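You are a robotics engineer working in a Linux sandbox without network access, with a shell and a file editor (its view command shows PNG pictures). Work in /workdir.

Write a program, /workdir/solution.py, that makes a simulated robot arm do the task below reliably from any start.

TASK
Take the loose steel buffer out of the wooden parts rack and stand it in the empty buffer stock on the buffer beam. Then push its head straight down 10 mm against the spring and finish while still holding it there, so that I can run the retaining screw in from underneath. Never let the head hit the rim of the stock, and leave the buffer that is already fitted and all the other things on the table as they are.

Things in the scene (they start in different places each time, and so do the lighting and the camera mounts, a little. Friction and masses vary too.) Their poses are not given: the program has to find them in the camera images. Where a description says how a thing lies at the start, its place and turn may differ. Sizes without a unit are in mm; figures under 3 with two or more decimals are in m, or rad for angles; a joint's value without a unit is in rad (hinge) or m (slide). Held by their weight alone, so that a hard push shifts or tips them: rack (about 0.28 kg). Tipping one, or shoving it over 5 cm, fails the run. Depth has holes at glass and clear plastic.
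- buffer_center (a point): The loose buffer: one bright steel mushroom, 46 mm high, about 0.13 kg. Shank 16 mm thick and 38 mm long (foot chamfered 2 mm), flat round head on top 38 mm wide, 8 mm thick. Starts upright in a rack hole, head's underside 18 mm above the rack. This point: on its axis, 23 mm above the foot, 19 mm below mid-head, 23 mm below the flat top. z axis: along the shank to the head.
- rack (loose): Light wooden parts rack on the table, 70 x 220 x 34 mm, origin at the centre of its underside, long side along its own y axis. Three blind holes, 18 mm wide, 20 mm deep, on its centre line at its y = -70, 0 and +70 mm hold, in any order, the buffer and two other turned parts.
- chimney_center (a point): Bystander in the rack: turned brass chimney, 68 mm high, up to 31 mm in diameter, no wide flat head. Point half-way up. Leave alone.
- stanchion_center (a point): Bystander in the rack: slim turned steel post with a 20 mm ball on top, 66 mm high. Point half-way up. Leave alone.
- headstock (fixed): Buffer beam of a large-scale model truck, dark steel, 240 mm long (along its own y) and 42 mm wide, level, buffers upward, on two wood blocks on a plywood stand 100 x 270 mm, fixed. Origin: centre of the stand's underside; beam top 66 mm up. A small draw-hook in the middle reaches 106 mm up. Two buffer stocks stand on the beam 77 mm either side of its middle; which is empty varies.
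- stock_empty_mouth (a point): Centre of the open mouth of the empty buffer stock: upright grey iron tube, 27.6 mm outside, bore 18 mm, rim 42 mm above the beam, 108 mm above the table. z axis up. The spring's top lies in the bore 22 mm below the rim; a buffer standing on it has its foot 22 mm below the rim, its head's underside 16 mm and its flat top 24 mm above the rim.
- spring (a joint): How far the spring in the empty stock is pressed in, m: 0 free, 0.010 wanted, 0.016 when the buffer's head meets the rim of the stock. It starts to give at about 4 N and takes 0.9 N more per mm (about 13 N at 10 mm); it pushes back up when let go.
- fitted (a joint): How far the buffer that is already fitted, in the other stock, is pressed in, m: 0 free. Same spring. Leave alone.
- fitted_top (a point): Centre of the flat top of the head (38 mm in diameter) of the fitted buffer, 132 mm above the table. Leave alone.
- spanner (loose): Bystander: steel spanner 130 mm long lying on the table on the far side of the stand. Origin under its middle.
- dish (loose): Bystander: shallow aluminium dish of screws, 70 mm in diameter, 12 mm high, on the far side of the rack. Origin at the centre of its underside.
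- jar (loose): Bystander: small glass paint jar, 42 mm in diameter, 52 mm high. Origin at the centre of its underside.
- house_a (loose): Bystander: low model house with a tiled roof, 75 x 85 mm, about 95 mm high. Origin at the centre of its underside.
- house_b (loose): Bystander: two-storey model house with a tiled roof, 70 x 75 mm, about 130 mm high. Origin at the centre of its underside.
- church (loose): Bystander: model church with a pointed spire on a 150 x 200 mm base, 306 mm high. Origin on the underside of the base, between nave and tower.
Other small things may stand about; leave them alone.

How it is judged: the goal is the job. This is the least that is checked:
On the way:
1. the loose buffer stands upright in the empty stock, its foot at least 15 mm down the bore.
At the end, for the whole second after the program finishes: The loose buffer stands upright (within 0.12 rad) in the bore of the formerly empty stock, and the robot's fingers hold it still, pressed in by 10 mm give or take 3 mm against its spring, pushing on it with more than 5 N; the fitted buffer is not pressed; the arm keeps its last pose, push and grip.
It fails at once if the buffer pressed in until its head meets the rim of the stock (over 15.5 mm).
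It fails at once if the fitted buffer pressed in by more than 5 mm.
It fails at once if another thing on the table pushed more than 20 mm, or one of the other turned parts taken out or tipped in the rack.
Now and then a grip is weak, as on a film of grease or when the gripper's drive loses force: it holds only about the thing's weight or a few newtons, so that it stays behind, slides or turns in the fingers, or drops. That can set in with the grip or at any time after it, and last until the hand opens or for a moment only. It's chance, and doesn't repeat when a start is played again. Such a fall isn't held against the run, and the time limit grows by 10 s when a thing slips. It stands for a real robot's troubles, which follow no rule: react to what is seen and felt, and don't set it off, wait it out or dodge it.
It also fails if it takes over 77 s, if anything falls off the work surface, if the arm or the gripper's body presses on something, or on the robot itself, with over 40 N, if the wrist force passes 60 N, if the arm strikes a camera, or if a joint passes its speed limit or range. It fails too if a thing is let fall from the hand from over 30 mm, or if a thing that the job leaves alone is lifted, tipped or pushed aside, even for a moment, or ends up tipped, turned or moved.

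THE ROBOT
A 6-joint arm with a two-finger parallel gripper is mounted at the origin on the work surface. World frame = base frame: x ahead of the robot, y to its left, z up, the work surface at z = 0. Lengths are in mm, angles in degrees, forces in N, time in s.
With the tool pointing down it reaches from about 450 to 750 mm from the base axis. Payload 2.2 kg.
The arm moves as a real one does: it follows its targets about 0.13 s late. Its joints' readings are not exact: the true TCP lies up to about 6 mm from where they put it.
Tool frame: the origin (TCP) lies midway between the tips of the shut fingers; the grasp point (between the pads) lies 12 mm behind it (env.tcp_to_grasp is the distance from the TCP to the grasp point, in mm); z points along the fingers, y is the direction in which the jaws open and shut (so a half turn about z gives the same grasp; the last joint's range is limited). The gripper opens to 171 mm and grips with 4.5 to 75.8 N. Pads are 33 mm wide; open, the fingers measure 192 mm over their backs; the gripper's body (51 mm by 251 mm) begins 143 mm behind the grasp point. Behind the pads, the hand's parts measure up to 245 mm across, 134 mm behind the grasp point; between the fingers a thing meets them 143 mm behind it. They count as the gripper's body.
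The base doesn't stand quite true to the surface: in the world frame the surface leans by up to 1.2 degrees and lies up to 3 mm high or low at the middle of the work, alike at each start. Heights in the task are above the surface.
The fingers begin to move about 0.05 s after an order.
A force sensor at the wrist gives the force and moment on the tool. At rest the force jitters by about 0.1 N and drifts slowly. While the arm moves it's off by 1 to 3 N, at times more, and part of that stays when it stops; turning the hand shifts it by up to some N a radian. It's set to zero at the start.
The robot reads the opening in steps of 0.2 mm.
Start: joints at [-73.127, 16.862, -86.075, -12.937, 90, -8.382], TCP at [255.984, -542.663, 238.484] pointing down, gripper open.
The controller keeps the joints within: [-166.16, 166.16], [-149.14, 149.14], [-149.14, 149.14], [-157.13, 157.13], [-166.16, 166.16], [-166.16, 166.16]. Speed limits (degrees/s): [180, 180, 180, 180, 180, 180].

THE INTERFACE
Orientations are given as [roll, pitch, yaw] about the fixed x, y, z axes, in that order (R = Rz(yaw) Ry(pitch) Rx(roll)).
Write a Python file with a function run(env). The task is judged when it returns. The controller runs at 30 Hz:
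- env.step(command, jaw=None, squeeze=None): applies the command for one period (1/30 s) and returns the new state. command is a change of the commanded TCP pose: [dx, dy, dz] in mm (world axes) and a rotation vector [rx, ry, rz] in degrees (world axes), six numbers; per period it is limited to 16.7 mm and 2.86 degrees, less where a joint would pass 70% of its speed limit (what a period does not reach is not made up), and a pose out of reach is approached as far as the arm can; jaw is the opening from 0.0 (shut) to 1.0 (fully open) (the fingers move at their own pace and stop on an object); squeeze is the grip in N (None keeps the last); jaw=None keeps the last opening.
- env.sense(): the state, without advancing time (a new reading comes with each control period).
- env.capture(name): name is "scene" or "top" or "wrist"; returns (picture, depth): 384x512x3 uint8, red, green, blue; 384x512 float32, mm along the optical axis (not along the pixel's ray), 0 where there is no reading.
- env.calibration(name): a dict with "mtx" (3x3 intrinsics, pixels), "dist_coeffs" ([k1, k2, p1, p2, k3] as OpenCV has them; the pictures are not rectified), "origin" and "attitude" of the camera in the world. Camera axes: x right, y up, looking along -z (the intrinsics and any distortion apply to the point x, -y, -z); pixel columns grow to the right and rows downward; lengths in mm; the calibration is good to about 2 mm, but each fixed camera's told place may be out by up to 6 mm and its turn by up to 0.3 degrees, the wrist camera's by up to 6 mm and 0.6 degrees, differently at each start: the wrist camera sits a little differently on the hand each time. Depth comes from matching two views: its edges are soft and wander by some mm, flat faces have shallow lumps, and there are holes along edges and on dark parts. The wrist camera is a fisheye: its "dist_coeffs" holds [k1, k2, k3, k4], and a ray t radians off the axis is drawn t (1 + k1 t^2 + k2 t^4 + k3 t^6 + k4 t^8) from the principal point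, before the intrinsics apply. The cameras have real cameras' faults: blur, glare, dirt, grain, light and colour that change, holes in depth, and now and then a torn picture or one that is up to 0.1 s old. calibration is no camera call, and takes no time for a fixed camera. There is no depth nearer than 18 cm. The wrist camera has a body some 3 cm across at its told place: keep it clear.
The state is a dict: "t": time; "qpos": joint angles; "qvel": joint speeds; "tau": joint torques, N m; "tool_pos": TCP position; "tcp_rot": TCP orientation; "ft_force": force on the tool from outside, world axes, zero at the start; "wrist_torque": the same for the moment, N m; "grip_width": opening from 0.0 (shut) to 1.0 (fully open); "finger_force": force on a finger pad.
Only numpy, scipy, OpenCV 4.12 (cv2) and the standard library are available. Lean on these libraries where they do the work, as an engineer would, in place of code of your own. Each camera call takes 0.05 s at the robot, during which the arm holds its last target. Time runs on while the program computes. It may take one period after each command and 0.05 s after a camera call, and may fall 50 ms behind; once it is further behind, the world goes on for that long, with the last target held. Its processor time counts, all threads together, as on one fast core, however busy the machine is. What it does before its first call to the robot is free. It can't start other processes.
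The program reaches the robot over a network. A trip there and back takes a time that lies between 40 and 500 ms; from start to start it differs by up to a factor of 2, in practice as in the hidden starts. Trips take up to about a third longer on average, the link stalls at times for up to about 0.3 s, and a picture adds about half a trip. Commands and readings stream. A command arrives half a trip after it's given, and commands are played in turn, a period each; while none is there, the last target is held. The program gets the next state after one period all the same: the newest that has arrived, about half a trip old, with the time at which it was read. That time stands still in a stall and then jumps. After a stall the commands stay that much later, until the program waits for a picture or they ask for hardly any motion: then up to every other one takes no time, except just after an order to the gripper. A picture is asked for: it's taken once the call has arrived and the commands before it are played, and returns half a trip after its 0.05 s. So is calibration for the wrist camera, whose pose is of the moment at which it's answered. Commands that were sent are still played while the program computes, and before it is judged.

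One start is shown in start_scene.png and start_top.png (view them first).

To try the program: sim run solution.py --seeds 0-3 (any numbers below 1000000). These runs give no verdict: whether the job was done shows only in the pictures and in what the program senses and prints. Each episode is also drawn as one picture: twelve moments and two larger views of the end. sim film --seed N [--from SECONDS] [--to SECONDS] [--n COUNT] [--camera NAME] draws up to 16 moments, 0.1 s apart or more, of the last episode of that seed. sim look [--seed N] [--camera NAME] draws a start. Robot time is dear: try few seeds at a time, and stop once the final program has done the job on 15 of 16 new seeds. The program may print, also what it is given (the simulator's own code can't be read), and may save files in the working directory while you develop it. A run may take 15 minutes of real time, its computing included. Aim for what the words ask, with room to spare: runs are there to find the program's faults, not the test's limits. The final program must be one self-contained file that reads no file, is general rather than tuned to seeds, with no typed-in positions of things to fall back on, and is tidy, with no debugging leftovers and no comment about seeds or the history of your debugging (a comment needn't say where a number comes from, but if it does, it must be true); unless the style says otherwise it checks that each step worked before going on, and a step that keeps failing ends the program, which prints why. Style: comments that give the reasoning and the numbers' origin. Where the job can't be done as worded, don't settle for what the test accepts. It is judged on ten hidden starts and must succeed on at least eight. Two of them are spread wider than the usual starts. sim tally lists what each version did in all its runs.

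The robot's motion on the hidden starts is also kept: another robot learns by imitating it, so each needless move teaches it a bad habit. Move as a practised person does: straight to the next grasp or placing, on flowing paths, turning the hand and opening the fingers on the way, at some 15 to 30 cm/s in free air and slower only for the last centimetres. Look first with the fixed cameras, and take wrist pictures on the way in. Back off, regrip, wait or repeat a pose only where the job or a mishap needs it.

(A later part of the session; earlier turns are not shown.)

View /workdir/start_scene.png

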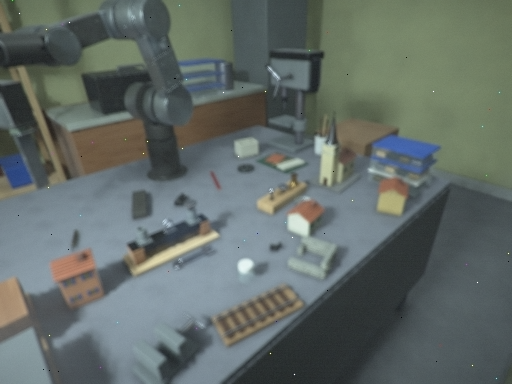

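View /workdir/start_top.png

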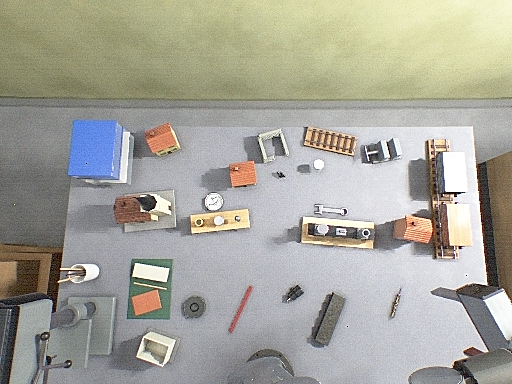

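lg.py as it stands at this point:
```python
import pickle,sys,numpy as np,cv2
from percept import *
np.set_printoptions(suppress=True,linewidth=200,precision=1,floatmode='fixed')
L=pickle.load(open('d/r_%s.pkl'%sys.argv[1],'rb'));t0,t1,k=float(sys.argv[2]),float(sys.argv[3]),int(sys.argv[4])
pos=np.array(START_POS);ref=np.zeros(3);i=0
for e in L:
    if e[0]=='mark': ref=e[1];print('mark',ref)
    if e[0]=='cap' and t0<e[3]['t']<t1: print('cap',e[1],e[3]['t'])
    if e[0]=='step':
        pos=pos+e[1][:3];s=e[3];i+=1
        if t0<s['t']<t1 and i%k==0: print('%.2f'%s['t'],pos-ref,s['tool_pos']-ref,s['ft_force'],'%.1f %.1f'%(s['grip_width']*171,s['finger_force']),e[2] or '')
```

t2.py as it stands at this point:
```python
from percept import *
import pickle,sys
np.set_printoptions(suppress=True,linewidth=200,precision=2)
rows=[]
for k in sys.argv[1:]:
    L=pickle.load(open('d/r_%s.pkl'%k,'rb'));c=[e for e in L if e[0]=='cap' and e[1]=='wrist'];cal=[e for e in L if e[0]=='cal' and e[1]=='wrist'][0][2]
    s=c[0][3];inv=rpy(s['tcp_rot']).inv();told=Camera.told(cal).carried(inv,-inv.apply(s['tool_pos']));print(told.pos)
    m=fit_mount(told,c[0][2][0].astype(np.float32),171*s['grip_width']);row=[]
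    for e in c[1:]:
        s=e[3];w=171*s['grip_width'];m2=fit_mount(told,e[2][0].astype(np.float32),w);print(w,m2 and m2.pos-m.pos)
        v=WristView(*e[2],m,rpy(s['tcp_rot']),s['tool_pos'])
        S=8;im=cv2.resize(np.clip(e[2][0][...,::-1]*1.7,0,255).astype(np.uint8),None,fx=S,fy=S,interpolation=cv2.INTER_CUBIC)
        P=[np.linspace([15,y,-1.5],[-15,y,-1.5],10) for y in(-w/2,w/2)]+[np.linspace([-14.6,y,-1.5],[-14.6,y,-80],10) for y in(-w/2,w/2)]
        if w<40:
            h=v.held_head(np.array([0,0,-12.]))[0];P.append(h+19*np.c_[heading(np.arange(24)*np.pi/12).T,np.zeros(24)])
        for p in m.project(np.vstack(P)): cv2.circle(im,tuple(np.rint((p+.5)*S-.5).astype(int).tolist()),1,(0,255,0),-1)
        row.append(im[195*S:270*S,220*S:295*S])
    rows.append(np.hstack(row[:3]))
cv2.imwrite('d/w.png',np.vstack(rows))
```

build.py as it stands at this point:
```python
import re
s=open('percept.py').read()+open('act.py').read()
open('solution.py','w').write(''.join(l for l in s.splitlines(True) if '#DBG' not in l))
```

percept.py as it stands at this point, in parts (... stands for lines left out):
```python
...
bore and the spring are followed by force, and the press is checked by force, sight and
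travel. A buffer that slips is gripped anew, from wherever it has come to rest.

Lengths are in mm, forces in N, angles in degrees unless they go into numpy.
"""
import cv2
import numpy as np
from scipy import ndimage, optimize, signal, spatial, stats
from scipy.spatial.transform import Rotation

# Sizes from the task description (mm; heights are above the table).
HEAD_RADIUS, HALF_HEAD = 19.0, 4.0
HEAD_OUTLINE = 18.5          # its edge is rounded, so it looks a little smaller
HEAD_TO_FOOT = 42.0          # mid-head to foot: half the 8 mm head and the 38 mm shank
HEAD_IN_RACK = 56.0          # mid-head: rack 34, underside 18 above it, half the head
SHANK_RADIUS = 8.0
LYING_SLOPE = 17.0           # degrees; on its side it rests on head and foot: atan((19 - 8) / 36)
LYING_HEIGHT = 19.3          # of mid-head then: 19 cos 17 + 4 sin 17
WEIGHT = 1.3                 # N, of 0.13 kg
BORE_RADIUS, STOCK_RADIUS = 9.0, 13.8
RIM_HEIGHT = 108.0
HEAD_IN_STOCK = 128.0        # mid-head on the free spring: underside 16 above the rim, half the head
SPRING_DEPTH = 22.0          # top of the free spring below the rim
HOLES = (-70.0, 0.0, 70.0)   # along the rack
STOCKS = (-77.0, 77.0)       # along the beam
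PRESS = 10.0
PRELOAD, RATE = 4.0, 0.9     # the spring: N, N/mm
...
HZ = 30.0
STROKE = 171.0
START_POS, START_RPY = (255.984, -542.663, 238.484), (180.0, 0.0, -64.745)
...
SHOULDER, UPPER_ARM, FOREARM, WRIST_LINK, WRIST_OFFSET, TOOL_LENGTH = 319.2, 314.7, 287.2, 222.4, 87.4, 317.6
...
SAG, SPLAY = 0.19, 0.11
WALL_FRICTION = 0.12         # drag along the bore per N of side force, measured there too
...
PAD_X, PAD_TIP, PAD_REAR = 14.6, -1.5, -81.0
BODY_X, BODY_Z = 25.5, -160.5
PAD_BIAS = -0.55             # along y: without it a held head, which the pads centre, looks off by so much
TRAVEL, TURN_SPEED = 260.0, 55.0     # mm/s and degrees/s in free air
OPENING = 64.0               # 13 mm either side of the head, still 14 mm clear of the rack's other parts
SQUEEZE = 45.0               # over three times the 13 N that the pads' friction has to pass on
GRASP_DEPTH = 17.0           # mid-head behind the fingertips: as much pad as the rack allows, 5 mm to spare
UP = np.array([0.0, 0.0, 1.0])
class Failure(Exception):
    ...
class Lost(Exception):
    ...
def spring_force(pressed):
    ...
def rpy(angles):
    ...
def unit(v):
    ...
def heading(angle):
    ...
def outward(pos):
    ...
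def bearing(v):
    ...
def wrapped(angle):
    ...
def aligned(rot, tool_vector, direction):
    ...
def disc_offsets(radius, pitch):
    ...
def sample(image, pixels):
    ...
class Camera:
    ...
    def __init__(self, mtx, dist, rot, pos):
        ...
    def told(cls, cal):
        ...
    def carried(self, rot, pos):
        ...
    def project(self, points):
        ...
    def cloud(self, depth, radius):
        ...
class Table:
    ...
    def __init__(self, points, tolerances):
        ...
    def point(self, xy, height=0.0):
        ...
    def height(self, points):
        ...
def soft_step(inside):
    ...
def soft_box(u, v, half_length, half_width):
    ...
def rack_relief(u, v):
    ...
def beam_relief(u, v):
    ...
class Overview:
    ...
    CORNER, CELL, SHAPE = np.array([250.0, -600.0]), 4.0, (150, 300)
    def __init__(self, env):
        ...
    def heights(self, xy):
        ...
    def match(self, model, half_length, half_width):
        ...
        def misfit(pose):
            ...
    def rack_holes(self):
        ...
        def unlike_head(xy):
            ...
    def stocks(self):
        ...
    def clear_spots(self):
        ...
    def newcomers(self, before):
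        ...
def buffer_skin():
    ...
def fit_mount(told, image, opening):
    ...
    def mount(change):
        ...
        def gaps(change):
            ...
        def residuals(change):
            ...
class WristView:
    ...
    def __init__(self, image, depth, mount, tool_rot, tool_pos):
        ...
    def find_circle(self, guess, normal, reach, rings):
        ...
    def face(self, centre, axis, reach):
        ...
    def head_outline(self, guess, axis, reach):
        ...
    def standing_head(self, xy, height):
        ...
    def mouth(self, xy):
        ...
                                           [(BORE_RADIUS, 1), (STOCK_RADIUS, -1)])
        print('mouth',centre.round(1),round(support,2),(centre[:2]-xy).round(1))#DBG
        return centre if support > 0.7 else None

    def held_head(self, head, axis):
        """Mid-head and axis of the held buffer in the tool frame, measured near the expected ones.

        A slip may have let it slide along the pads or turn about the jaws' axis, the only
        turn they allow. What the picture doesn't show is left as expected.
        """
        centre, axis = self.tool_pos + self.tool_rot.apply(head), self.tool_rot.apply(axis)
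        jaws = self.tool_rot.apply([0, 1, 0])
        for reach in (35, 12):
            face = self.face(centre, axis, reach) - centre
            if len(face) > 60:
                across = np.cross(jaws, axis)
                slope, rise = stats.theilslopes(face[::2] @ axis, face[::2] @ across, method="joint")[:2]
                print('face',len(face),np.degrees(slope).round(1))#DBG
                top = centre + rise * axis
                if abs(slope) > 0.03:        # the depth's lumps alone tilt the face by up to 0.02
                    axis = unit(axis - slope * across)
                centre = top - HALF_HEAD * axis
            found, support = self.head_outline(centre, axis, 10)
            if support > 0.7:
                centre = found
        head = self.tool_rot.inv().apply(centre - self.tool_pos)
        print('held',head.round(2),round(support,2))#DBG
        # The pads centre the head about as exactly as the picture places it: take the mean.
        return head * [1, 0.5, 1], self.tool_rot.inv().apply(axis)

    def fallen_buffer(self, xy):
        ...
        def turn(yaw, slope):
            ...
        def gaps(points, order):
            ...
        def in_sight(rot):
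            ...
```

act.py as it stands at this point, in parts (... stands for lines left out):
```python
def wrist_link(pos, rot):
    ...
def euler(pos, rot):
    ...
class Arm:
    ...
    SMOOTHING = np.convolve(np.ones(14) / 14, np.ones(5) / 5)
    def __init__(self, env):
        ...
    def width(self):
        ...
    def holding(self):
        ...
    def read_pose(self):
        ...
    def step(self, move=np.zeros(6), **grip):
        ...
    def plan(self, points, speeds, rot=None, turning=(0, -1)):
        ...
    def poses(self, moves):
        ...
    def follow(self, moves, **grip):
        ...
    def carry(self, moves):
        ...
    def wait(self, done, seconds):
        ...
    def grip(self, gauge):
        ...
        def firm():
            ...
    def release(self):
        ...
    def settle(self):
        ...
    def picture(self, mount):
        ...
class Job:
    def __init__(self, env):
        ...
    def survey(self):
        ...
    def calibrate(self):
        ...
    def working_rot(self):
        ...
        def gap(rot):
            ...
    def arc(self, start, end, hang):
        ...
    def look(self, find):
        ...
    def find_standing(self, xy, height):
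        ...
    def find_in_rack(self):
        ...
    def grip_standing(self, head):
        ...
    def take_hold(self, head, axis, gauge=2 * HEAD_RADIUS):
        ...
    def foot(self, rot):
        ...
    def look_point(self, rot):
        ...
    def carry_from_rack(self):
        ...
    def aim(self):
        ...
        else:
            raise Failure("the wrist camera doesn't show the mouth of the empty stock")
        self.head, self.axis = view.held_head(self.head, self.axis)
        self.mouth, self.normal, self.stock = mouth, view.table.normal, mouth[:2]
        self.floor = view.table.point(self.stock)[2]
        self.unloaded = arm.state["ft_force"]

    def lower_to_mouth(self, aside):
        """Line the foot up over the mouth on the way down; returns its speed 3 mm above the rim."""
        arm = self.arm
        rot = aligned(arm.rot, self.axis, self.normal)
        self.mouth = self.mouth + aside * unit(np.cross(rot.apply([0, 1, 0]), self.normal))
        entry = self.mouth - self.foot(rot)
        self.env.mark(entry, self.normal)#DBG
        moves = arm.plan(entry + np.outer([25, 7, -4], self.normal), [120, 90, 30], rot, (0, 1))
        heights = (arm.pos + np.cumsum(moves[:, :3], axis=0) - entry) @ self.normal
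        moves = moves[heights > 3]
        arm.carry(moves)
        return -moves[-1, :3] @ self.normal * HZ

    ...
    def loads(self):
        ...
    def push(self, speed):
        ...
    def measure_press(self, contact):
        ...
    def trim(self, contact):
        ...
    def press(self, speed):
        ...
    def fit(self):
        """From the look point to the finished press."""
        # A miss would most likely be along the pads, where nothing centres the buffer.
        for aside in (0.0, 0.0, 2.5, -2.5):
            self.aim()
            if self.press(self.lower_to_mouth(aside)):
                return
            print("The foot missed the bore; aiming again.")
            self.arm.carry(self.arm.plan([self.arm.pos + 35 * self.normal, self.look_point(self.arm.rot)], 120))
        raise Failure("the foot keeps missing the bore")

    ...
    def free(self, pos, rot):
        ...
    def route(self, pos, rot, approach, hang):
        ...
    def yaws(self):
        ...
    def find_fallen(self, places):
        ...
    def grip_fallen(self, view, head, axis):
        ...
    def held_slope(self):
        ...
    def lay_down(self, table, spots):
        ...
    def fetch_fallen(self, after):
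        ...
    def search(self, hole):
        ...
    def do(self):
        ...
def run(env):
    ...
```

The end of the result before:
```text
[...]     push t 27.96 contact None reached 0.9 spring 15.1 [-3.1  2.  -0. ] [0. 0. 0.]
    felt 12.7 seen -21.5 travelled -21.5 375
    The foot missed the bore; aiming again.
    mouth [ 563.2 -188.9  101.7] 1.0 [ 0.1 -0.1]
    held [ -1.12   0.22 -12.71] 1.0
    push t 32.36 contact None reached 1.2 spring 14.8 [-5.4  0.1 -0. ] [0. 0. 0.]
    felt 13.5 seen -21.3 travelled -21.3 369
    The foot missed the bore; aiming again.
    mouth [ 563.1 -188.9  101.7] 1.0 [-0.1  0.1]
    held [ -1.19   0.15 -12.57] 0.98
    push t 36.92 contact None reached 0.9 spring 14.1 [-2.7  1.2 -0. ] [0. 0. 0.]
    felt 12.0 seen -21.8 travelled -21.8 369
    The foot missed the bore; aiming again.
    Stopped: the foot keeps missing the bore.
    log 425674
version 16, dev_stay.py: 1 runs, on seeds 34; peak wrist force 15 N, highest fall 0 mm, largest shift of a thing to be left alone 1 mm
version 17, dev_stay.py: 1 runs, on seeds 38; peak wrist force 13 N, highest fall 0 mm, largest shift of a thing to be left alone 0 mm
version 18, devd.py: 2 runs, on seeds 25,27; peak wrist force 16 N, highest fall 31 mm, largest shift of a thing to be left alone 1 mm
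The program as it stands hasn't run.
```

```bash
cd /workdir; cat > t8.py <<'E'
from percept import *
import pickle,sys
np.set_printoptions(suppress=True,linewidth=200,precision=2)
L=pickle.load(open('d/r_%s.pkl'%sys.argv[1],'rb'));c=[e for e in L if e[0]=='cap' and e[1]=='wrist'];cal=[e for e in L if e[0]=='cal' and e[1]=='wrist'][0][2]
s=c[0][3];inv=rpy(s['tcp_rot']).inv();told=Camera.told(cal).carried(inv,-inv.apply(s['tool_pos']))
m=fit_mount(told,c[0][2][0].astype(np.float32),171*s['grip_width']);row=[]
for e in c[3:9]:
    s=e[3];v=WristView(*e[2],m,rpy(s['tcp_rot']),s['tool_pos']);print(s['t'],s['tcp_rot'],np.degrees(v.table.coef[:2]))
    S=6;im=cv2.resize(np.clip(e[2][0][...,::-1]*1.3,0,255).astype(np.uint8),None,fx=S,fy=S,interpolation=cv2.INTER_CUBIC)
    h,a=v.held_head(np.array([0,0,-13.]),-UP);mo=v.mouth(np.array([563,-189.]));ring=np.c_[heading(np.arange(16)*np.pi/8).T,np.zeros(16)]
    P=[m.project(h+18.5*ring)]+([v.camera.project(mo+9*ring)] if mo is not None else [])
    for p in np.vstack(P): cv2.circle(im,tuple(np.rint((p+.5)*S-.5).astype(int).tolist()),1,(0,255,0),-1)
    row.append(im[165*S:250*S,210*S:300*S])
cv2.imwrite('d/w.png',np.vstack([np.hstack(row[:3]),np.hstack(row[3:])]))
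E
python3 t8.py 425674; python3 lg.py 425674 18.3 21 2 | cut -c1-120;  python3 lg.py 425674 22.3 23.6 2; python3 lg.py 425674 31.2 32.4 2
```

View /workdir/d/w.png

```text
agree 1.0 [ 0.9 -3.2 -1.   0.2 -0.2 -0.1]
21.6 [-179.45   -0.43  -64.69] [ 0.55 -0.04]
face 379 0.6
face 363 0.8
held [ -1.03   0.19 -12.93] 0.98
mouth [ 563.4 -189.2  101.8] 1.0 [ 0.4 -0.2]
24.075 [-179.11   -0.84  -64.75] [ 0.52 -0.04]
face 388 1.7
face 364 -0.5
held [ -1.67   0.12 -12.83] 0.98
mouth [ 571.7 -204.2  101.5] 0.4 [  8.7 -15.2]
24.4083 [-179.1    -0.84  -64.75] [ 0.51 -0.04]
face 379 1.5
face 362 1.9
held [ -1.66   0.09 -12.85] 1.0
mouth [ 571.7 -204.1  101.5] 0.4 [  8.7 -15.1]
26.025 [-179.55   -0.24  -64.75] [ 0.55 -0.07]
face 374 -0.5
face 364 -0.5
held [ -1.13   0.22 -12.67] 1.0
mouth [ 563.1 -188.8  101.7] 1.0 [0.1 0.2]
28.5167 [-179.13   -0.88  -64.75] [ 0.51 -0.06]
face 384 1.7
face 366 1.5
held [ -1.68   0.05 -12.83] 1.0
mouth [ 571.6 -204.1  101.5] 0.42 [  8.6 -15.1]
28.85 [-179.13   -0.88  -64.75] [ 0.51 -0.04]
face 385 1.2
face 365 1.6
held [ -1.67   0.08 -12.85] 1.0
mouth [ 580.4 -197.7  101.6] 0.65 [17.4 -8.7]
18.36 [451.4 149.9  31.7] [451.8 149.9  32.2] [ 0.2 -0.3  0.3] 39.9 0.0 
18.43 [451.4 149.9  31.7] [451.9 149.9  32.2] [-0.4 -0.1  1.3] 36.3 45.0 
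18.50 [451.6 149.9  31.9] [451.9 149.9  32.2] [-0.6 -0.1  1.9] 36.3 45.0 
18.56 [451.9 150.0  32.6] [451.9 149.9  32.1] [-0.8 -0.1  2.6] 36.3 45.0 
18.62 [452.2 150.1  33.7] [451.9 149.9  32.1] [-0.7 -0.3  3.3] 36.3 45.0 
18.70 [452.5 150.2  35.4] [451.9 149.9  32.1] [-1.0 -0.2  3.9] 36.3 45.0 
18.76 [452.7 150.3  37.9] [452.0 149.9  32.1] [-0.9 -0.2  4.3] 36.3 45.0 
18.83 [452.8 150.4  41.5] [451.9 149.9  32.1] [-1.0 -0.2  4.5] 36.3 45.0 
18.90 [452.8 150.4  46.5] [451.9 149.9  32.1] [-0.8 -0.2  5.0] 36.3 45.0 
18.97 [452.7 150.4  52.8] [451.7 150.0  32.1] [0.6 0.7 3.7] 36.3 45.0 
19.03 [452.6 150.5  60.2] [450.8 149.8  32.2] [ 0.4  0.3 -0.2] 36.3 45.0 
19.08 [452.6 150.4  68.6] [450.2 149.7  32.6] [ 0.8  0.4 -2.3] 36.3 45.0 
19.16 [452.9 149.9  78.2] [450.4 149.9  34.9] [-0.2  0.7 -1.6] 36.3 45.0 
19.23 [454.0 148.3  88.6] [451.0 150.0  39.0] [ 0.1 -0.2 -2.4] 36.3 45.0 
19.30 [456.4 145.0  98.8] [451.4 150.1  43.9] [ 0.6  0.7 -1.9] 36.3 45.0 
19.37 [460.2 139.8 108.0] [451.5 150.2  49.9] [-0.7  1.1 -2.0] 36.3 45.0 
19.43 [465.2 132.5 116.0] [451.4 150.2  56.9] [-1.0  1.3 -1.8] 36.3 45.0 
19.50 [471.5 123.1 122.9] [451.3 150.2  64.9] [-1.7  1.1 -1.7] 36.3 45.0 
19.57 [478.9 111.6 128.7] [451.3 150.2  74.0] [-1.4  1.2 -1.0] 36.3 45.0 
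19.63 [487.1  98.4 133.2] [452.3 149.0  84.1] [-1.8 -0.2 -1.9] 36.3 45.0 
19.68 [495.3  84.1 136.5] [453.9 147.2  92.0] [-1.5  1.0 -1.5] 36.3 45.0 
19.76 [503.3  69.3 139.1] [457.8 142.6 103.3] [-0.4  1.1 -1.0] 36.3 45.0 
19.83 [510.8  54.1 141.7] [463.0 135.5 113.1] [-0.6  1.7 -1.1] 36.3 45.0 
19.90 [517.7  38.7 144.2] [468.8 126.9 120.5] [-0.6  2.1 -1.6] 36.8 16.1 
19.96 [524.1  23.1 146.7] [474.8 117.8 125.9] [ 0.6  2.3 -1.7] 36.3 45.0 
20.02 [530.0   7.2 149.2] [482.3 105.5 131.0] [ 0.3  0.4 -0.7] 36.3 45.0 
20.10 [535.4  -8.8 151.6] [491.7  90.1 135.9] [-0.3  0.9 -2.0] 36.3 45.0 
20.17 [540.2 -25.0 154.1] [499.5  75.5 138.7] [-0.2 -0.5 -1.2] 36.3 45.0 
20.23 [544.5 -41.4 156.5] [506.7  60.5 140.8] [ 0.9  1.1 -1.2] 36.3 45.0 
20.30 [548.2 -57.9 158.9] [513.6  45.3 143.1] [ 1.0  1.1 -1.7] 36.3 45.0 
20.37 [551.5 -74.5 161.2] [520.2  29.8 145.5] [ 0.1  0.8 -2.6] 36.3 45.0 
20.43 [554.2 -91.2 163.6] [525.5  16.0 147.6] [ 0.5  0.3 -2.9] 36.3 45.0 
20.50 [ 556.3 -108.0  165.9] [531.8  -1.9 150.3] [ 1.5  0.8 -1.5] 36.3 45.0 
20.56 [ 558.0 -124.4  168.2] [536.2 -16.0 152.3] [ 1.0  1.0 -2.9] 36.3 45.0 
20.62 [ 559.2 -139.4  170.2] [540.7 -32.2 154.6] [ 1.2 -0.3 -1.4] 36.3 45.0 
20.70 [ 560.0 -152.1  171.9] [545.2 -50.6 157.2] [ 1.1  1.5 -1.5] 36.3 45.0 
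20.77 [ 560.5 -162.3  173.3] [548.6 -67.1 159.5] [ 1.1 -1.0 -1.9] 36.3 45.0 
20.82 [ 560.8 -170.2  174.4] [550.9 -79.6 161.2] [ 0.4 -0.8 -2.6] 36.3 45.0 
20.89 [ 560.9 -175.7  175.1] [553.6 -98.3 163.8] [ 0.9 -1.2 -1.9] 36.3 45.0 
20.97 [ 560.9 -178.7  175.5] [ 555.8 -116.9  166.3] [-1.4 -0.3 -0.9] 36.3 45.0 
mark [ 563.5 -190.1  130.9]
mark [ 563.4 -189.7  130.9]
mark [ 562.5 -187.6  131.0]
mark [ 564.5 -192.1  131.2]
mark [ 563.5 -190.1  130.9]
22.36 [-0.1  0.1  9.2] [-1.1  4.9 33.6] [ 1.1 -0.4 -0.3] 36.3 45.0 
22.42 [-0.1  0.0  5.8] [-1.0  3.8 29.1] [ 0.2 -0.2 -1.7] 36.3 45.0 
22.49 [-0.0  0.0  2.9] [-0.9  2.3 22.9] [-1.9  0.9 -1.6] 36.3 45.0 
22.55 [-0.0  0.0  0.3] [-0.8  1.4 18.1] [-1.5 -1.0 -1.8] 36.3 45.0 
22.62 [ 0.0 -0.0 -2.0] [-0.7  0.7 13.1] [-0.3 -0.2 -1.7] 36.3 45.0 
22.68 [ 0.0 -0.0 -3.6] [-0.6  0.3  9.0] [-0.4 -0.5 -0.8] 36.3 45.0 
22.75 [ 0.0 -0.0 -4.5] [-0.3  0.1  5.7] [-0.6  0.7 -1.9] 36.3 45.0 
22.81 [ 0.0 -0.0 -5.0] [-0.1  0.1  3.4] [-0.5  0.2 -1.6] 36.3 45.0 
22.88 [ 0.0 -0.0 -5.1] [ 0.1 -0.0  1.0] [ 0.4 -0.2 -1.8] 36.3 45.0 
22.96 [ 0.0 -0.0 -5.1] [ 0.3 -0.4 -1.3] [-2.9  0.2  4.5] 36.3 45.0 
23.02 [ 0.1 -0.0 -5.3] [ 1.7 -1.1 -1.0] [-3.0  0.6  8.0] 36.3 45.0 
23.08 [ 0.1 -0.0 -5.6] [ 2.4 -1.2 -1.0] [-2.6  1.4 10.5] 36.3 45.0 
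23.16 [ 0.1 -0.0 -5.8] [ 3.0 -1.5 -0.9] [-1.9  1.3 11.0] 36.3 45.0 
23.23 [ 0.1 -0.0 -5.9] [ 3.1 -1.6 -0.9] [-2.2  1.3 11.4] 36.3 45.0 
23.29 [ 0.1 -0.0 -6.0] [ 3.2 -1.6 -0.9] [-2.7  1.3 12.0] 36.3 45.0 
23.36 [ 0.1 -0.0 -6.0] [ 3.3 -1.7 -0.9] [-2.9  1.9 12.7] 36.3 45.0 
23.41 [ 0.1 -0.0 -6.0] [ 3.4 -1.8 -0.8] [-3.1  1.7 13.3] 36.3 45.0 
23.48 [ 0.1 -0.0 -5.9] [ 3.6 -1.9 -0.8] [-3.2  1.9 14.2] 36.3 45.0 
23.56 [ 0.1 -0.0 -5.9] [ 3.7 -1.9 -0.8] [-3.6  1.7 14.3] 36.3 45.0 
mark [ 563.4 -189.7  130.9]
mark [ 562.5 -187.6  131.0]
mark [ 564.5 -192.1  131.2]
mark [ 563.5 -190.1  130.9]
mark [ 563.4 -189.7  130.9]
mark [ 562.5 -187.6  131.0]
31.26 [-0.1  0.0  7.7] [-2.2  4.1 32.0] [-0.7 -0.0 -1.5] 36.3 45.0 
31.32 [-0.0  0.0  4.4] [-1.6  2.7 26.1] [ 0.1 -0.1 -1.6] 36.3 45.0 
31.39 [-0.0  0.0  1.8] [-1.2  1.6 20.0] [-0.5  0.9 -0.9] 36.3 45.0 
31.44 [ 0.0 -0.0 -0.7] [-1.0  1.0 15.9] [ 0.4 -0.5 -1.4] 36.3 45.0 
31.52 [ 0.0 -0.0 -2.7] [-0.8  0.4 10.3] [-0.2  0.5 -1.4] 36.3 45.0 
31.59 [ 0.0 -0.0 -4.0] [-0.4  0.2  7.1] [-0.4  0.4 -1.2] 36.3 45.0 
31.66 [ 0.0 -0.0 -4.7] [-0.0  0.0  4.5] [-0.9 -0.3 -1.4] 36.3 45.0 
31.73 [ 0.0 -0.0 -5.1] [ 0.1 -0.1  2.0] [-1.0  0.2 -0.6] 36.3 45.0 
31.79 [ 0.0 -0.0 -5.1] [ 0.1 -0.0 -0.4] [-0.2 -0.3 -1.7] 36.3 45.0 
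31.84 [ 0.0 -0.0 -5.2] [ 0.5 -0.6 -1.2] [-1.7 -0.8  3.5] 36.3 45.0 
31.91 [ 0.0 -0.0 -5.4] [ 1.5 -1.3 -1.2] [-3.6 -0.4  8.0] 36.3 45.0 
31.99 [ 0.1 -0.0 -5.7] [ 2.2 -1.7 -1.2] [-4.2  0.5 10.9] 36.3 45.0 
32.06 [ 0.1 -0.0 -6.0] [ 2.5 -1.8 -1.2] [-4.2  0.4 11.6] 36.3 45.0 
32.12 [ 0.1 -0.0 -6.1] [ 2.5 -1.9 -1.2] [-4.4  0.2 11.8] 36.3 45.0 
32.18 [ 0.1 -0.0 -6.3] [ 2.6 -2.0 -1.2] [-4.4  0.1 12.1] 36.3 45.0 
32.26 [ 0.1 -0.0 -6.3] [ 2.8 -2.1 -1.2] [-4.9  0.4 12.7] 36.3 45.0 
32.32 [ 0.1 -0.0 -6.3] [ 2.9 -2.2 -1.2] [-5.6  0.0 13.6] 36.3 45.0 
32.39 [ 0.1 -0.0 -6.3] [ 3.3 -2.2 -1.1] [-4.0  0.3 13.4] 36.3 45.0 
mark [ 564.5 -192.1  131.2]
```

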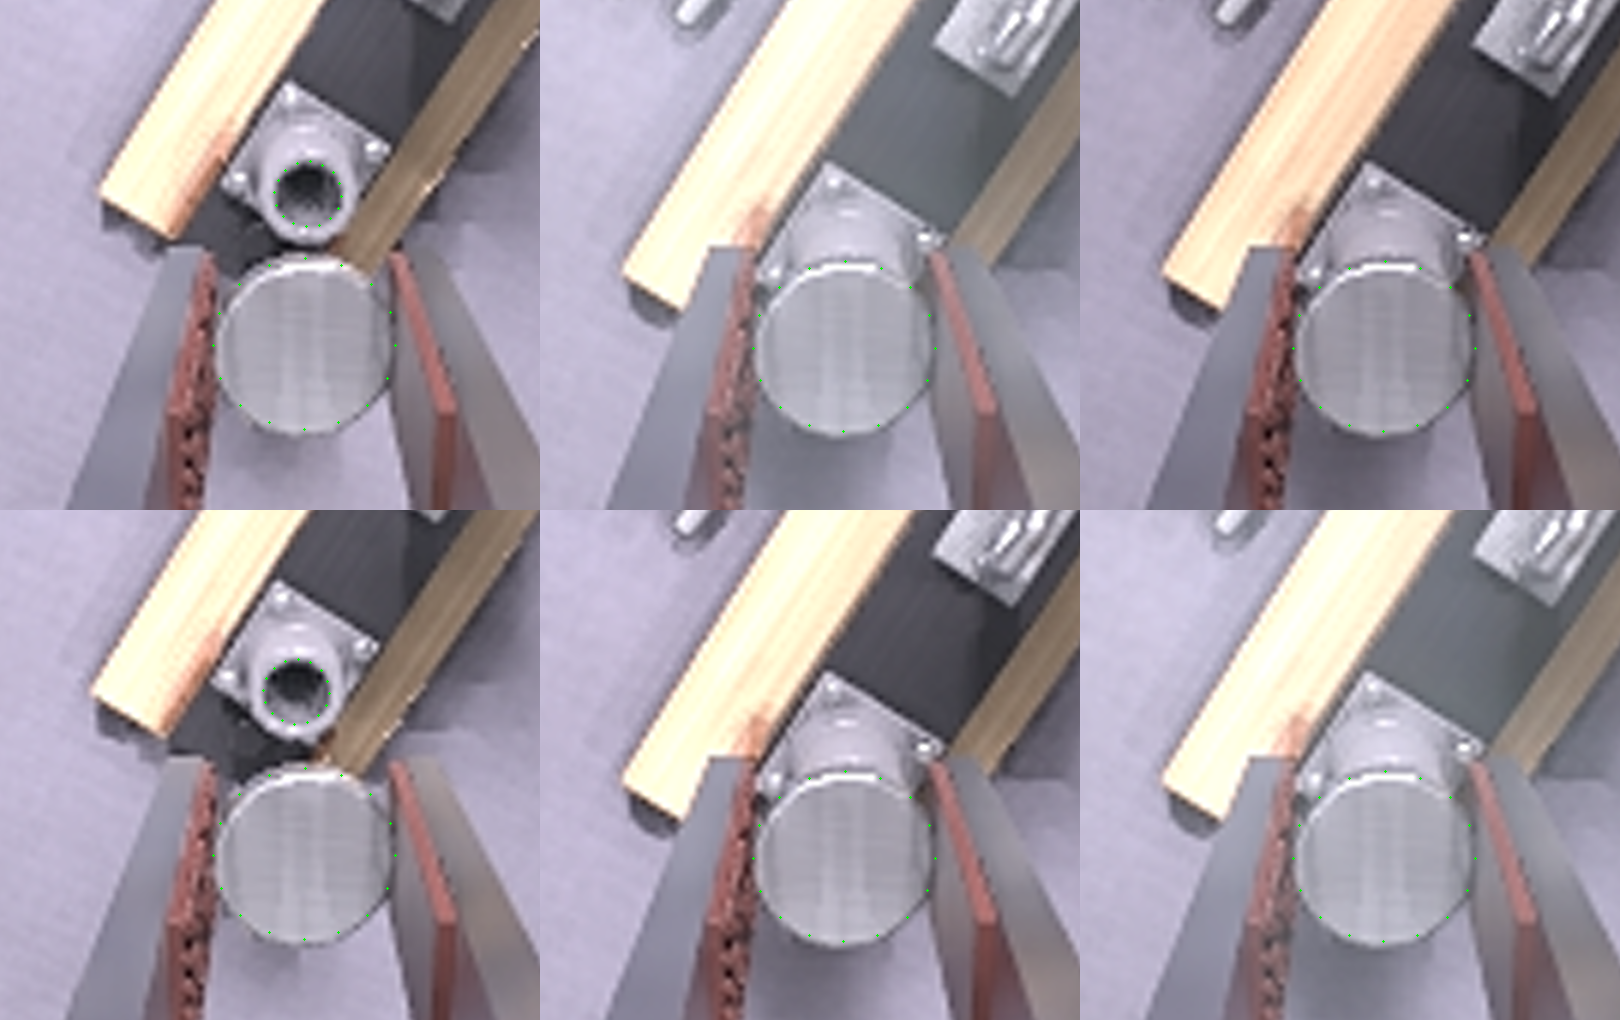

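```bash
cd /workdir; cat > t9.py <<'E'
from percept import *
import pickle,glob,io,contextlib
np.set_printoptions(suppress=True,linewidth=200,precision=1,floatmode='fixed')
for f in sorted(glob.glob('d/r_*.pkl')):
    L=pickle.load(open(f,'rb'));c=[e for e in L if e[0]=='cap' and e[1]=='wrist'];cal=[e for e in L if e[0]=='cal' and e[1]=='wrist'][0][2]
    out=[]
    with contextlib.redirect_stdout(io.StringIO()):
      s=c[0][3];inv=rpy(s['tcp_rot']).inv();told=Camera.told(cal).carried(inv,-inv.apply(s['tool_pos']))
      m=fit_mount(told,c[0][2][0].astype(np.float32),171*s['grip_width'])
      for e in c[1:]:
        s=e[3]
        if not 34<s['grip_width']*171<41 or abs(s['tcp_rot'][1])>5: continue
        v=WristView(*e[2],m,rpy(s['tcp_rot']),s['tool_pos']);h,a=v.held_head(np.array([0,0,-13.]),-UP)
        q=v.tool_rot.inv().apply(v.face(v.tool_pos+v.tool_rot.apply(h+4*a),v.tool_rot.apply(a),4)-v.tool_pos)-h
        r=[]
        for rad in (14,11):
            k=np.hypot(q[:,0],q[:,1])<rad;A=np.c_[q[k,:2],np.ones(k.sum())];co=np.linalg.lstsq(A,q[k,2],rcond=None)[0];r+=list(np.degrees(co[:2]))
        out.append(np.array(r))
    print(f[4:10],*out[:6])
E
python3 t9.py
```

```text
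414809 [ 0.7 -0.1  0.9 -0.2] [1.8 0.5 1.6 0.9] [1.5 0.6 1.1 0.5]
417933 [0.4 1.0 0.8 1.0] [1.0 1.3 0.8 1.0] [0.6 0.5 0.8 0.2]
421214
423075 [0.6 1.3 0.7 0.9] [1.0 1.0 1.0 0.9]
423723
425674 [0.5 3.7 0.5 4.2] [0.8 3.5 0.6 3.2] [1.3 4.0 1.2 4.1] [-0.3  4.1 -1.5  3.7] [0.8 4.0 0.7 4.4] [0.8 4.3 0.8 5.3]
425771
425798 [-0.1  0.6  0.4  0.8] [0.3 0.6 0.2 0.4]
426545 [-0.3 -0.6 -0.7 -0.7] [-0.2  0.4 -0.8  0.5]
426584 [0.4 0.3 0.4 0.4] [ 1.1  0.0  0.9 -0.2] [ 1.5 -0.2  1.2 -0.3]
427017 [0.4 1.3 1.6 1.2] [1.2 1.0 1.7 0.9]
427355 [0.5 0.6 0.9 1.1] [ 1.3  0.4  1.2 -0.3] [1.7 0.3 1.1 0.5]
427956 [-0.1 -0.3  0.1 -0.8] [ 0.1  0.5 -0.4  0.5] [ 0.4 -0.1  0.3  0.1] [0.7 0.3 0.9 0.7] [ 0.6 -0.5  0.5  0.2] [1.0 0.1 0.6 0.4]
431771 [0.3 0.2 0.5 0.6] [ 0.1 -0.2 -0.2  0.1] [ 0.0  0.1  0.0 -0.1]
434919 [-0.3 -0.4  0.1 -0.8] [ 1.4 -0.5  1.5 -0.3]
438408 [ 0.6  0.2  0.9 -0.0]
438445
440648 [-0.4  1.2 -0.7  1.6] [1.5 0.8 1.9 0.3] [0.6 1.1 1.0 0.8]
441449 [-0.1  0.3 -0.1  0.9] [ 0.9  0.3  0.6 -0.2] [1.1 0.6 0.7 0.6] [-0.5  0.6 -1.0 -0.4] [1.5 0.4 1.9 0.9]
443563 [0.5 0.2 0.9 0.0] [-2.6  2.9 -2.1  3.4] [0.9 0.5 1.3 0.6] [1.4 0.4 0.8 0.4]
444669
446780 [-0.4  0.6 -0.1  0.2] [0.0 0.9 0.0 1.8] [0.4 1.3 0.3 1.2]
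447037 [-0.0 -0.2  0.4  0.0] [0.7 0.4 1.1 1.2] [ 1.1 -0.1  1.8  0.1] [ 0.5 -0.0  0.0  0.8] [0.5 0.5 0.8 0.2]
447499 [-0.6  2.0 -0.7  1.5] [0.7 0.9 0.8 0.9]
448320
448561
451243 [0.3 1.0 0.6 0.4] [1.8 1.6 2.1 2.0]
452665
453013 [-0.4  1.3 -0.3  1.7] [1.8 0.9 1.6 1.0] [1.5 1.0 1.8 0.5]
454184 [0.2 1.2 0.4 1.2] [ 0.4 -0.1 -0.0 -0.3] [-0.3  0.2 -0.7  0.1]
```

```bash
cd /workdir; python3 - <<'E'
s=open('percept.py').read()
a=s.index("        A slip may have let it slide");b=s.index("            found, support = self.head_outline(centre, axis, 10)")
s=s[:a]+'''        A slip may have let it slide along the pads or turn between them; the soft pads even
        leave it a few degrees askew across the jaws. What the picture doesn't show stays as expected.
        """
        centre, axis = self.tool_pos + self.tool_rot.apply(head), self.tool_rot.apply(axis)
        for reach in (35, 12):
            face = self.face(centre, axis, reach) - centre
            if len(face) > 60:
                across = linalg.null_space(axis[None])
                terms, rise = np.c_[face @ across, np.ones(len(face))], face @ axis
                plane = optimize.least_squares(lambda p: terms @ p - rise, [0, 0, np.median(rise)],
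                                               loss="cauchy", f_scale=1.0).x
                print('face',len(face),np.degrees(plane[:2]).round(1))#DBG
                top = centre + plane[2] * axis
                # The depth's lumps alone tilt the face by about 0.015: trust a slope as far as it exceeds that.
                steep = plane[:2] @ plane[:2]
                axis = unit(axis - across @ plane[:2] * steep / (steep + 0.025 ** 2))
                centre = top - HALF_HEAD * axis
'''+s[b:]
s=s.replace("import ndimage, optimize, signal, spatial, stats","import linalg, ndimage, optimize, signal, spatial")
s=s.replace("print('held',head.round(2),","print('held',head.round(2),np.degrees(self.tool_rot.inv().apply(axis)[:2]).round(1),")
open('percept.py','w').write(s)
s=open('act.py').read()
s=s.replace('''    def lower_to_mouth(self, aside):''','''    def lower_to_mouth(self, inward, sideways):''')
s=s.replace('''        self.mouth = self.mouth + aside * unit(np.cross(rot.apply([0, 1, 0]), self.normal))
''','''        self.mouth = self.mouth - inward * outward(self.mouth) + sideways * np.cross(UP, outward(self.mouth))
''')
s=s.replace('''        # A miss would most likely be along the pads, where nothing centres the buffer.
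        for aside in (0.0, 0.0, 2.5, -2.5):
            self.aim()
            if self.press(self.lower_to_mouth(aside)):''','''        # A foot that lands on the rim skates 3 mm outward as the arm bends: from the base's side
        # into the bore, from the far side away from it. So aim inward, and more so after a miss.
        for inward, sideways in ((0.3, 0.0), (2.0, 0.0), (1.5, 2.5), (1.5, -2.5)):
            self.aim()
            if self.press(self.lower_to_mouth(inward, sideways)):''')
open('act.py','w').write(s)
E
python3 t8.py 425674 | grep held;python3 t2.py 426545 440648 417933 2>&1| grep held
F='look \|printed\|face\|drawn\| run$\|misfit\|agree\|True False$\|False False$'
cat percept.py act.py wrap.py > dev.py; sim run dev.py --seeds 40-45 | grep -v "$F"; sim tally | tail -2
```

```text
held [ -1.     0.17 -12.71] [0.5 3.4] 1.0
held [ -1.62   0.04 -12.79] [0.9 3.2] 0.94
held [ -1.61  -0.03 -12.67] [1.1 4. ] 0.92
held [ -1.1   0.2 -12.6] [-0.2  3.6] 1.0
held [ -1.67  -0.02 -12.68] [0.9 3.8] 0.94
held [ -1.64  -0.01 -12.72] [0.6 4. ] 0.94
    h=v.held_head(np.array([0,0,-12.]))[0];P.append(h+19*np.c_[heading(np.arange(24)*np.pi/12).T,np.zeros(24)])
TypeError: WristView.held_head() missing 1 required positional argument: 'axis'
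seed 40: ran (16.29 s, 0.12 s of it while the program computed)
  peaks (forces smoothed over 0.04 s; joint_speed as a share of its limit): {'wrist_N': 14.36, 'joint_speed': 0.14}
    head [531.5 272.5  51.8] 1.0 244 -0.4 [ 3.3 -4.5]
    grip 7.29 36.3 45.1
    mouth [ 541.2 -276.8  102.1] 1.0 [-3.1  5.6]
    held [ -0.64   0.05 -15.62] [0.  0.2] 1.0
    push t 14.43 contact 23.4 reached 33.4 spring 13.7 [-4.6  3.8 -0. ] [-0.   0.2  0. ]
    felt 10.9 seen 10.8 travelled 10.0 349
    Holding the buffer 10.8 mm in, with 13.8 N.
    log 431790
seed 41: ran (13.65 s, 0.33 s of it while the program computed)
  peaks (forces smoothed over 0.04 s; joint_speed as a share of its limit): {'wrist_N': 12.61, 'joint_speed': 0.16}
    head [ 506.8 -215.4   47. ] 1.0 247 0.2 [ 1.3 -0.2]
    grip 5.51 36.5 45.4
    mouth [659.   -3.  102.7] 1.0 [-1.1 -6.3]
    held [ -0.37   0.25 -16.72] [-0.   0.4] 1.0
    push t 11.78 contact 22.2 reached 31.7 spring 13.1 [-3.7  1.  -0. ] [0.2 0.1 0. ]
    felt 10.1 seen 9.4 travelled 9.5 388
    Holding the buffer 9.5 mm in, with 13.1 N.
    log 416622
seed 42: ran (13.77 s, 0.33 s of it while the program computed)
  peaks (forces smoothed over 0.04 s; joint_speed as a share of its limit): {'wrist_N': 13.91, 'joint_speed': 0.19}
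    head [507.1 -86.1  48.4] 1.0 246 -0.4 [-7.1  1.4]
    grip 5.87 36.8 26.2
    mouth [625.3 117.4 103.9] 1.0 [-0.7 -8.6]
    held [ -0.43   0.54 -16.1 ] [0.1 0.2] 1.0
    push t 11.91 contact 23.3 reached 33.1 spring 13.5 [-5.3  0.4 -0.1] [-0.2  0.2 -0. ]
    felt 10.6 seen 10.3 travelled 9.9 386
    Holding the buffer 10.3 mm in, with 13.5 N.
    log 427362
seed 43: ran (15.1 s, 0.38 s of it while the program computed)
  peaks (forces smoothed over 0.04 s; joint_speed as a share of its limit): {'wrist_N': 12.72, 'joint_speed': 0.17}
    head [ 596.3 -105.5   51.5] 1.0 258 -0.4 [-2.2 -7.6]
    grip 6.17 36.5 45.1
    mouth [523.8 312.5 104.4] 1.0 [ 3.9 -6.5]
    held [ -0.71   0.49 -15.76] [-0.  0.] 0.98
    push t 13.18 contact 23.5 reached 33.4 spring 12.8 [-3.1 -1.  -0.1] [0.1 0.2 0. ]
    felt 9.7 seen 10.9 travelled 9.9 365
    Holding the buffer 9.9 mm in, with 12.7 N.
    log 451707
seed 44: ran (14.04 s, 0.19 s of it while the program computed)
  peaks (forces smoothed over 0.04 s; joint_speed as a share of its limit): {'wrist_N': 14.16, 'joint_speed': 0.18}
    head [ 448.8 -244.6   47.5] 1.0 244 -0.2 [-9.7  0.8]
    grip 5.38 36.3 45.0
    mouth [499.6 124.1 102.4] 1.0 [ 2.5 -8.9]
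    held [ -0.25   0.23 -16.05] [-0.  0.] 1.0
    push t 12.14 contact 23.2 reached 33.6 spring 14.4 [-4.8 -0.3 -0.1] [ 0.1 -0.2  0. ]
    felt 11.7 seen 10.9 travelled 10.4 376
    Holding the buffer 10.9 mm in, with 14.6 N.
    log 445274
seed 45: ran (15.02 s, 0.35 s of it while the program computed)
  peaks (forces smoothed over 0.04 s; joint_speed as a share of its limit): {'wrist_N': 11.85, 'joint_speed': 0.19}
    head [ 459.8 -260.2   46.7] 1.0 236 -0.2 [-7.   3.7]
    grip 5.53 36.5 45.6
    mouth [496.  271.3 101.8] 1.0 [ 0.5 -5.2]
    held [  0.49  -0.47 -16.42] [-0. -0.] 0.98
    push t 13.04 contact 22.3 reached 32.4 spring 12.3 [-3.  -0.1 -0. ] [0. 0. 0.]
    felt 9.4 seen 10.1 travelled 10.1 380
    Holding the buffer 10.1 mm in, with 12.5 N.
    log 426404
version 19, dev.py: 6 runs, on seeds 40-45; peak wrist force 14 N, highest fall 0 mm, largest shift of a thing to be left alone 1 mm
The program as it stands hasn't run.
```

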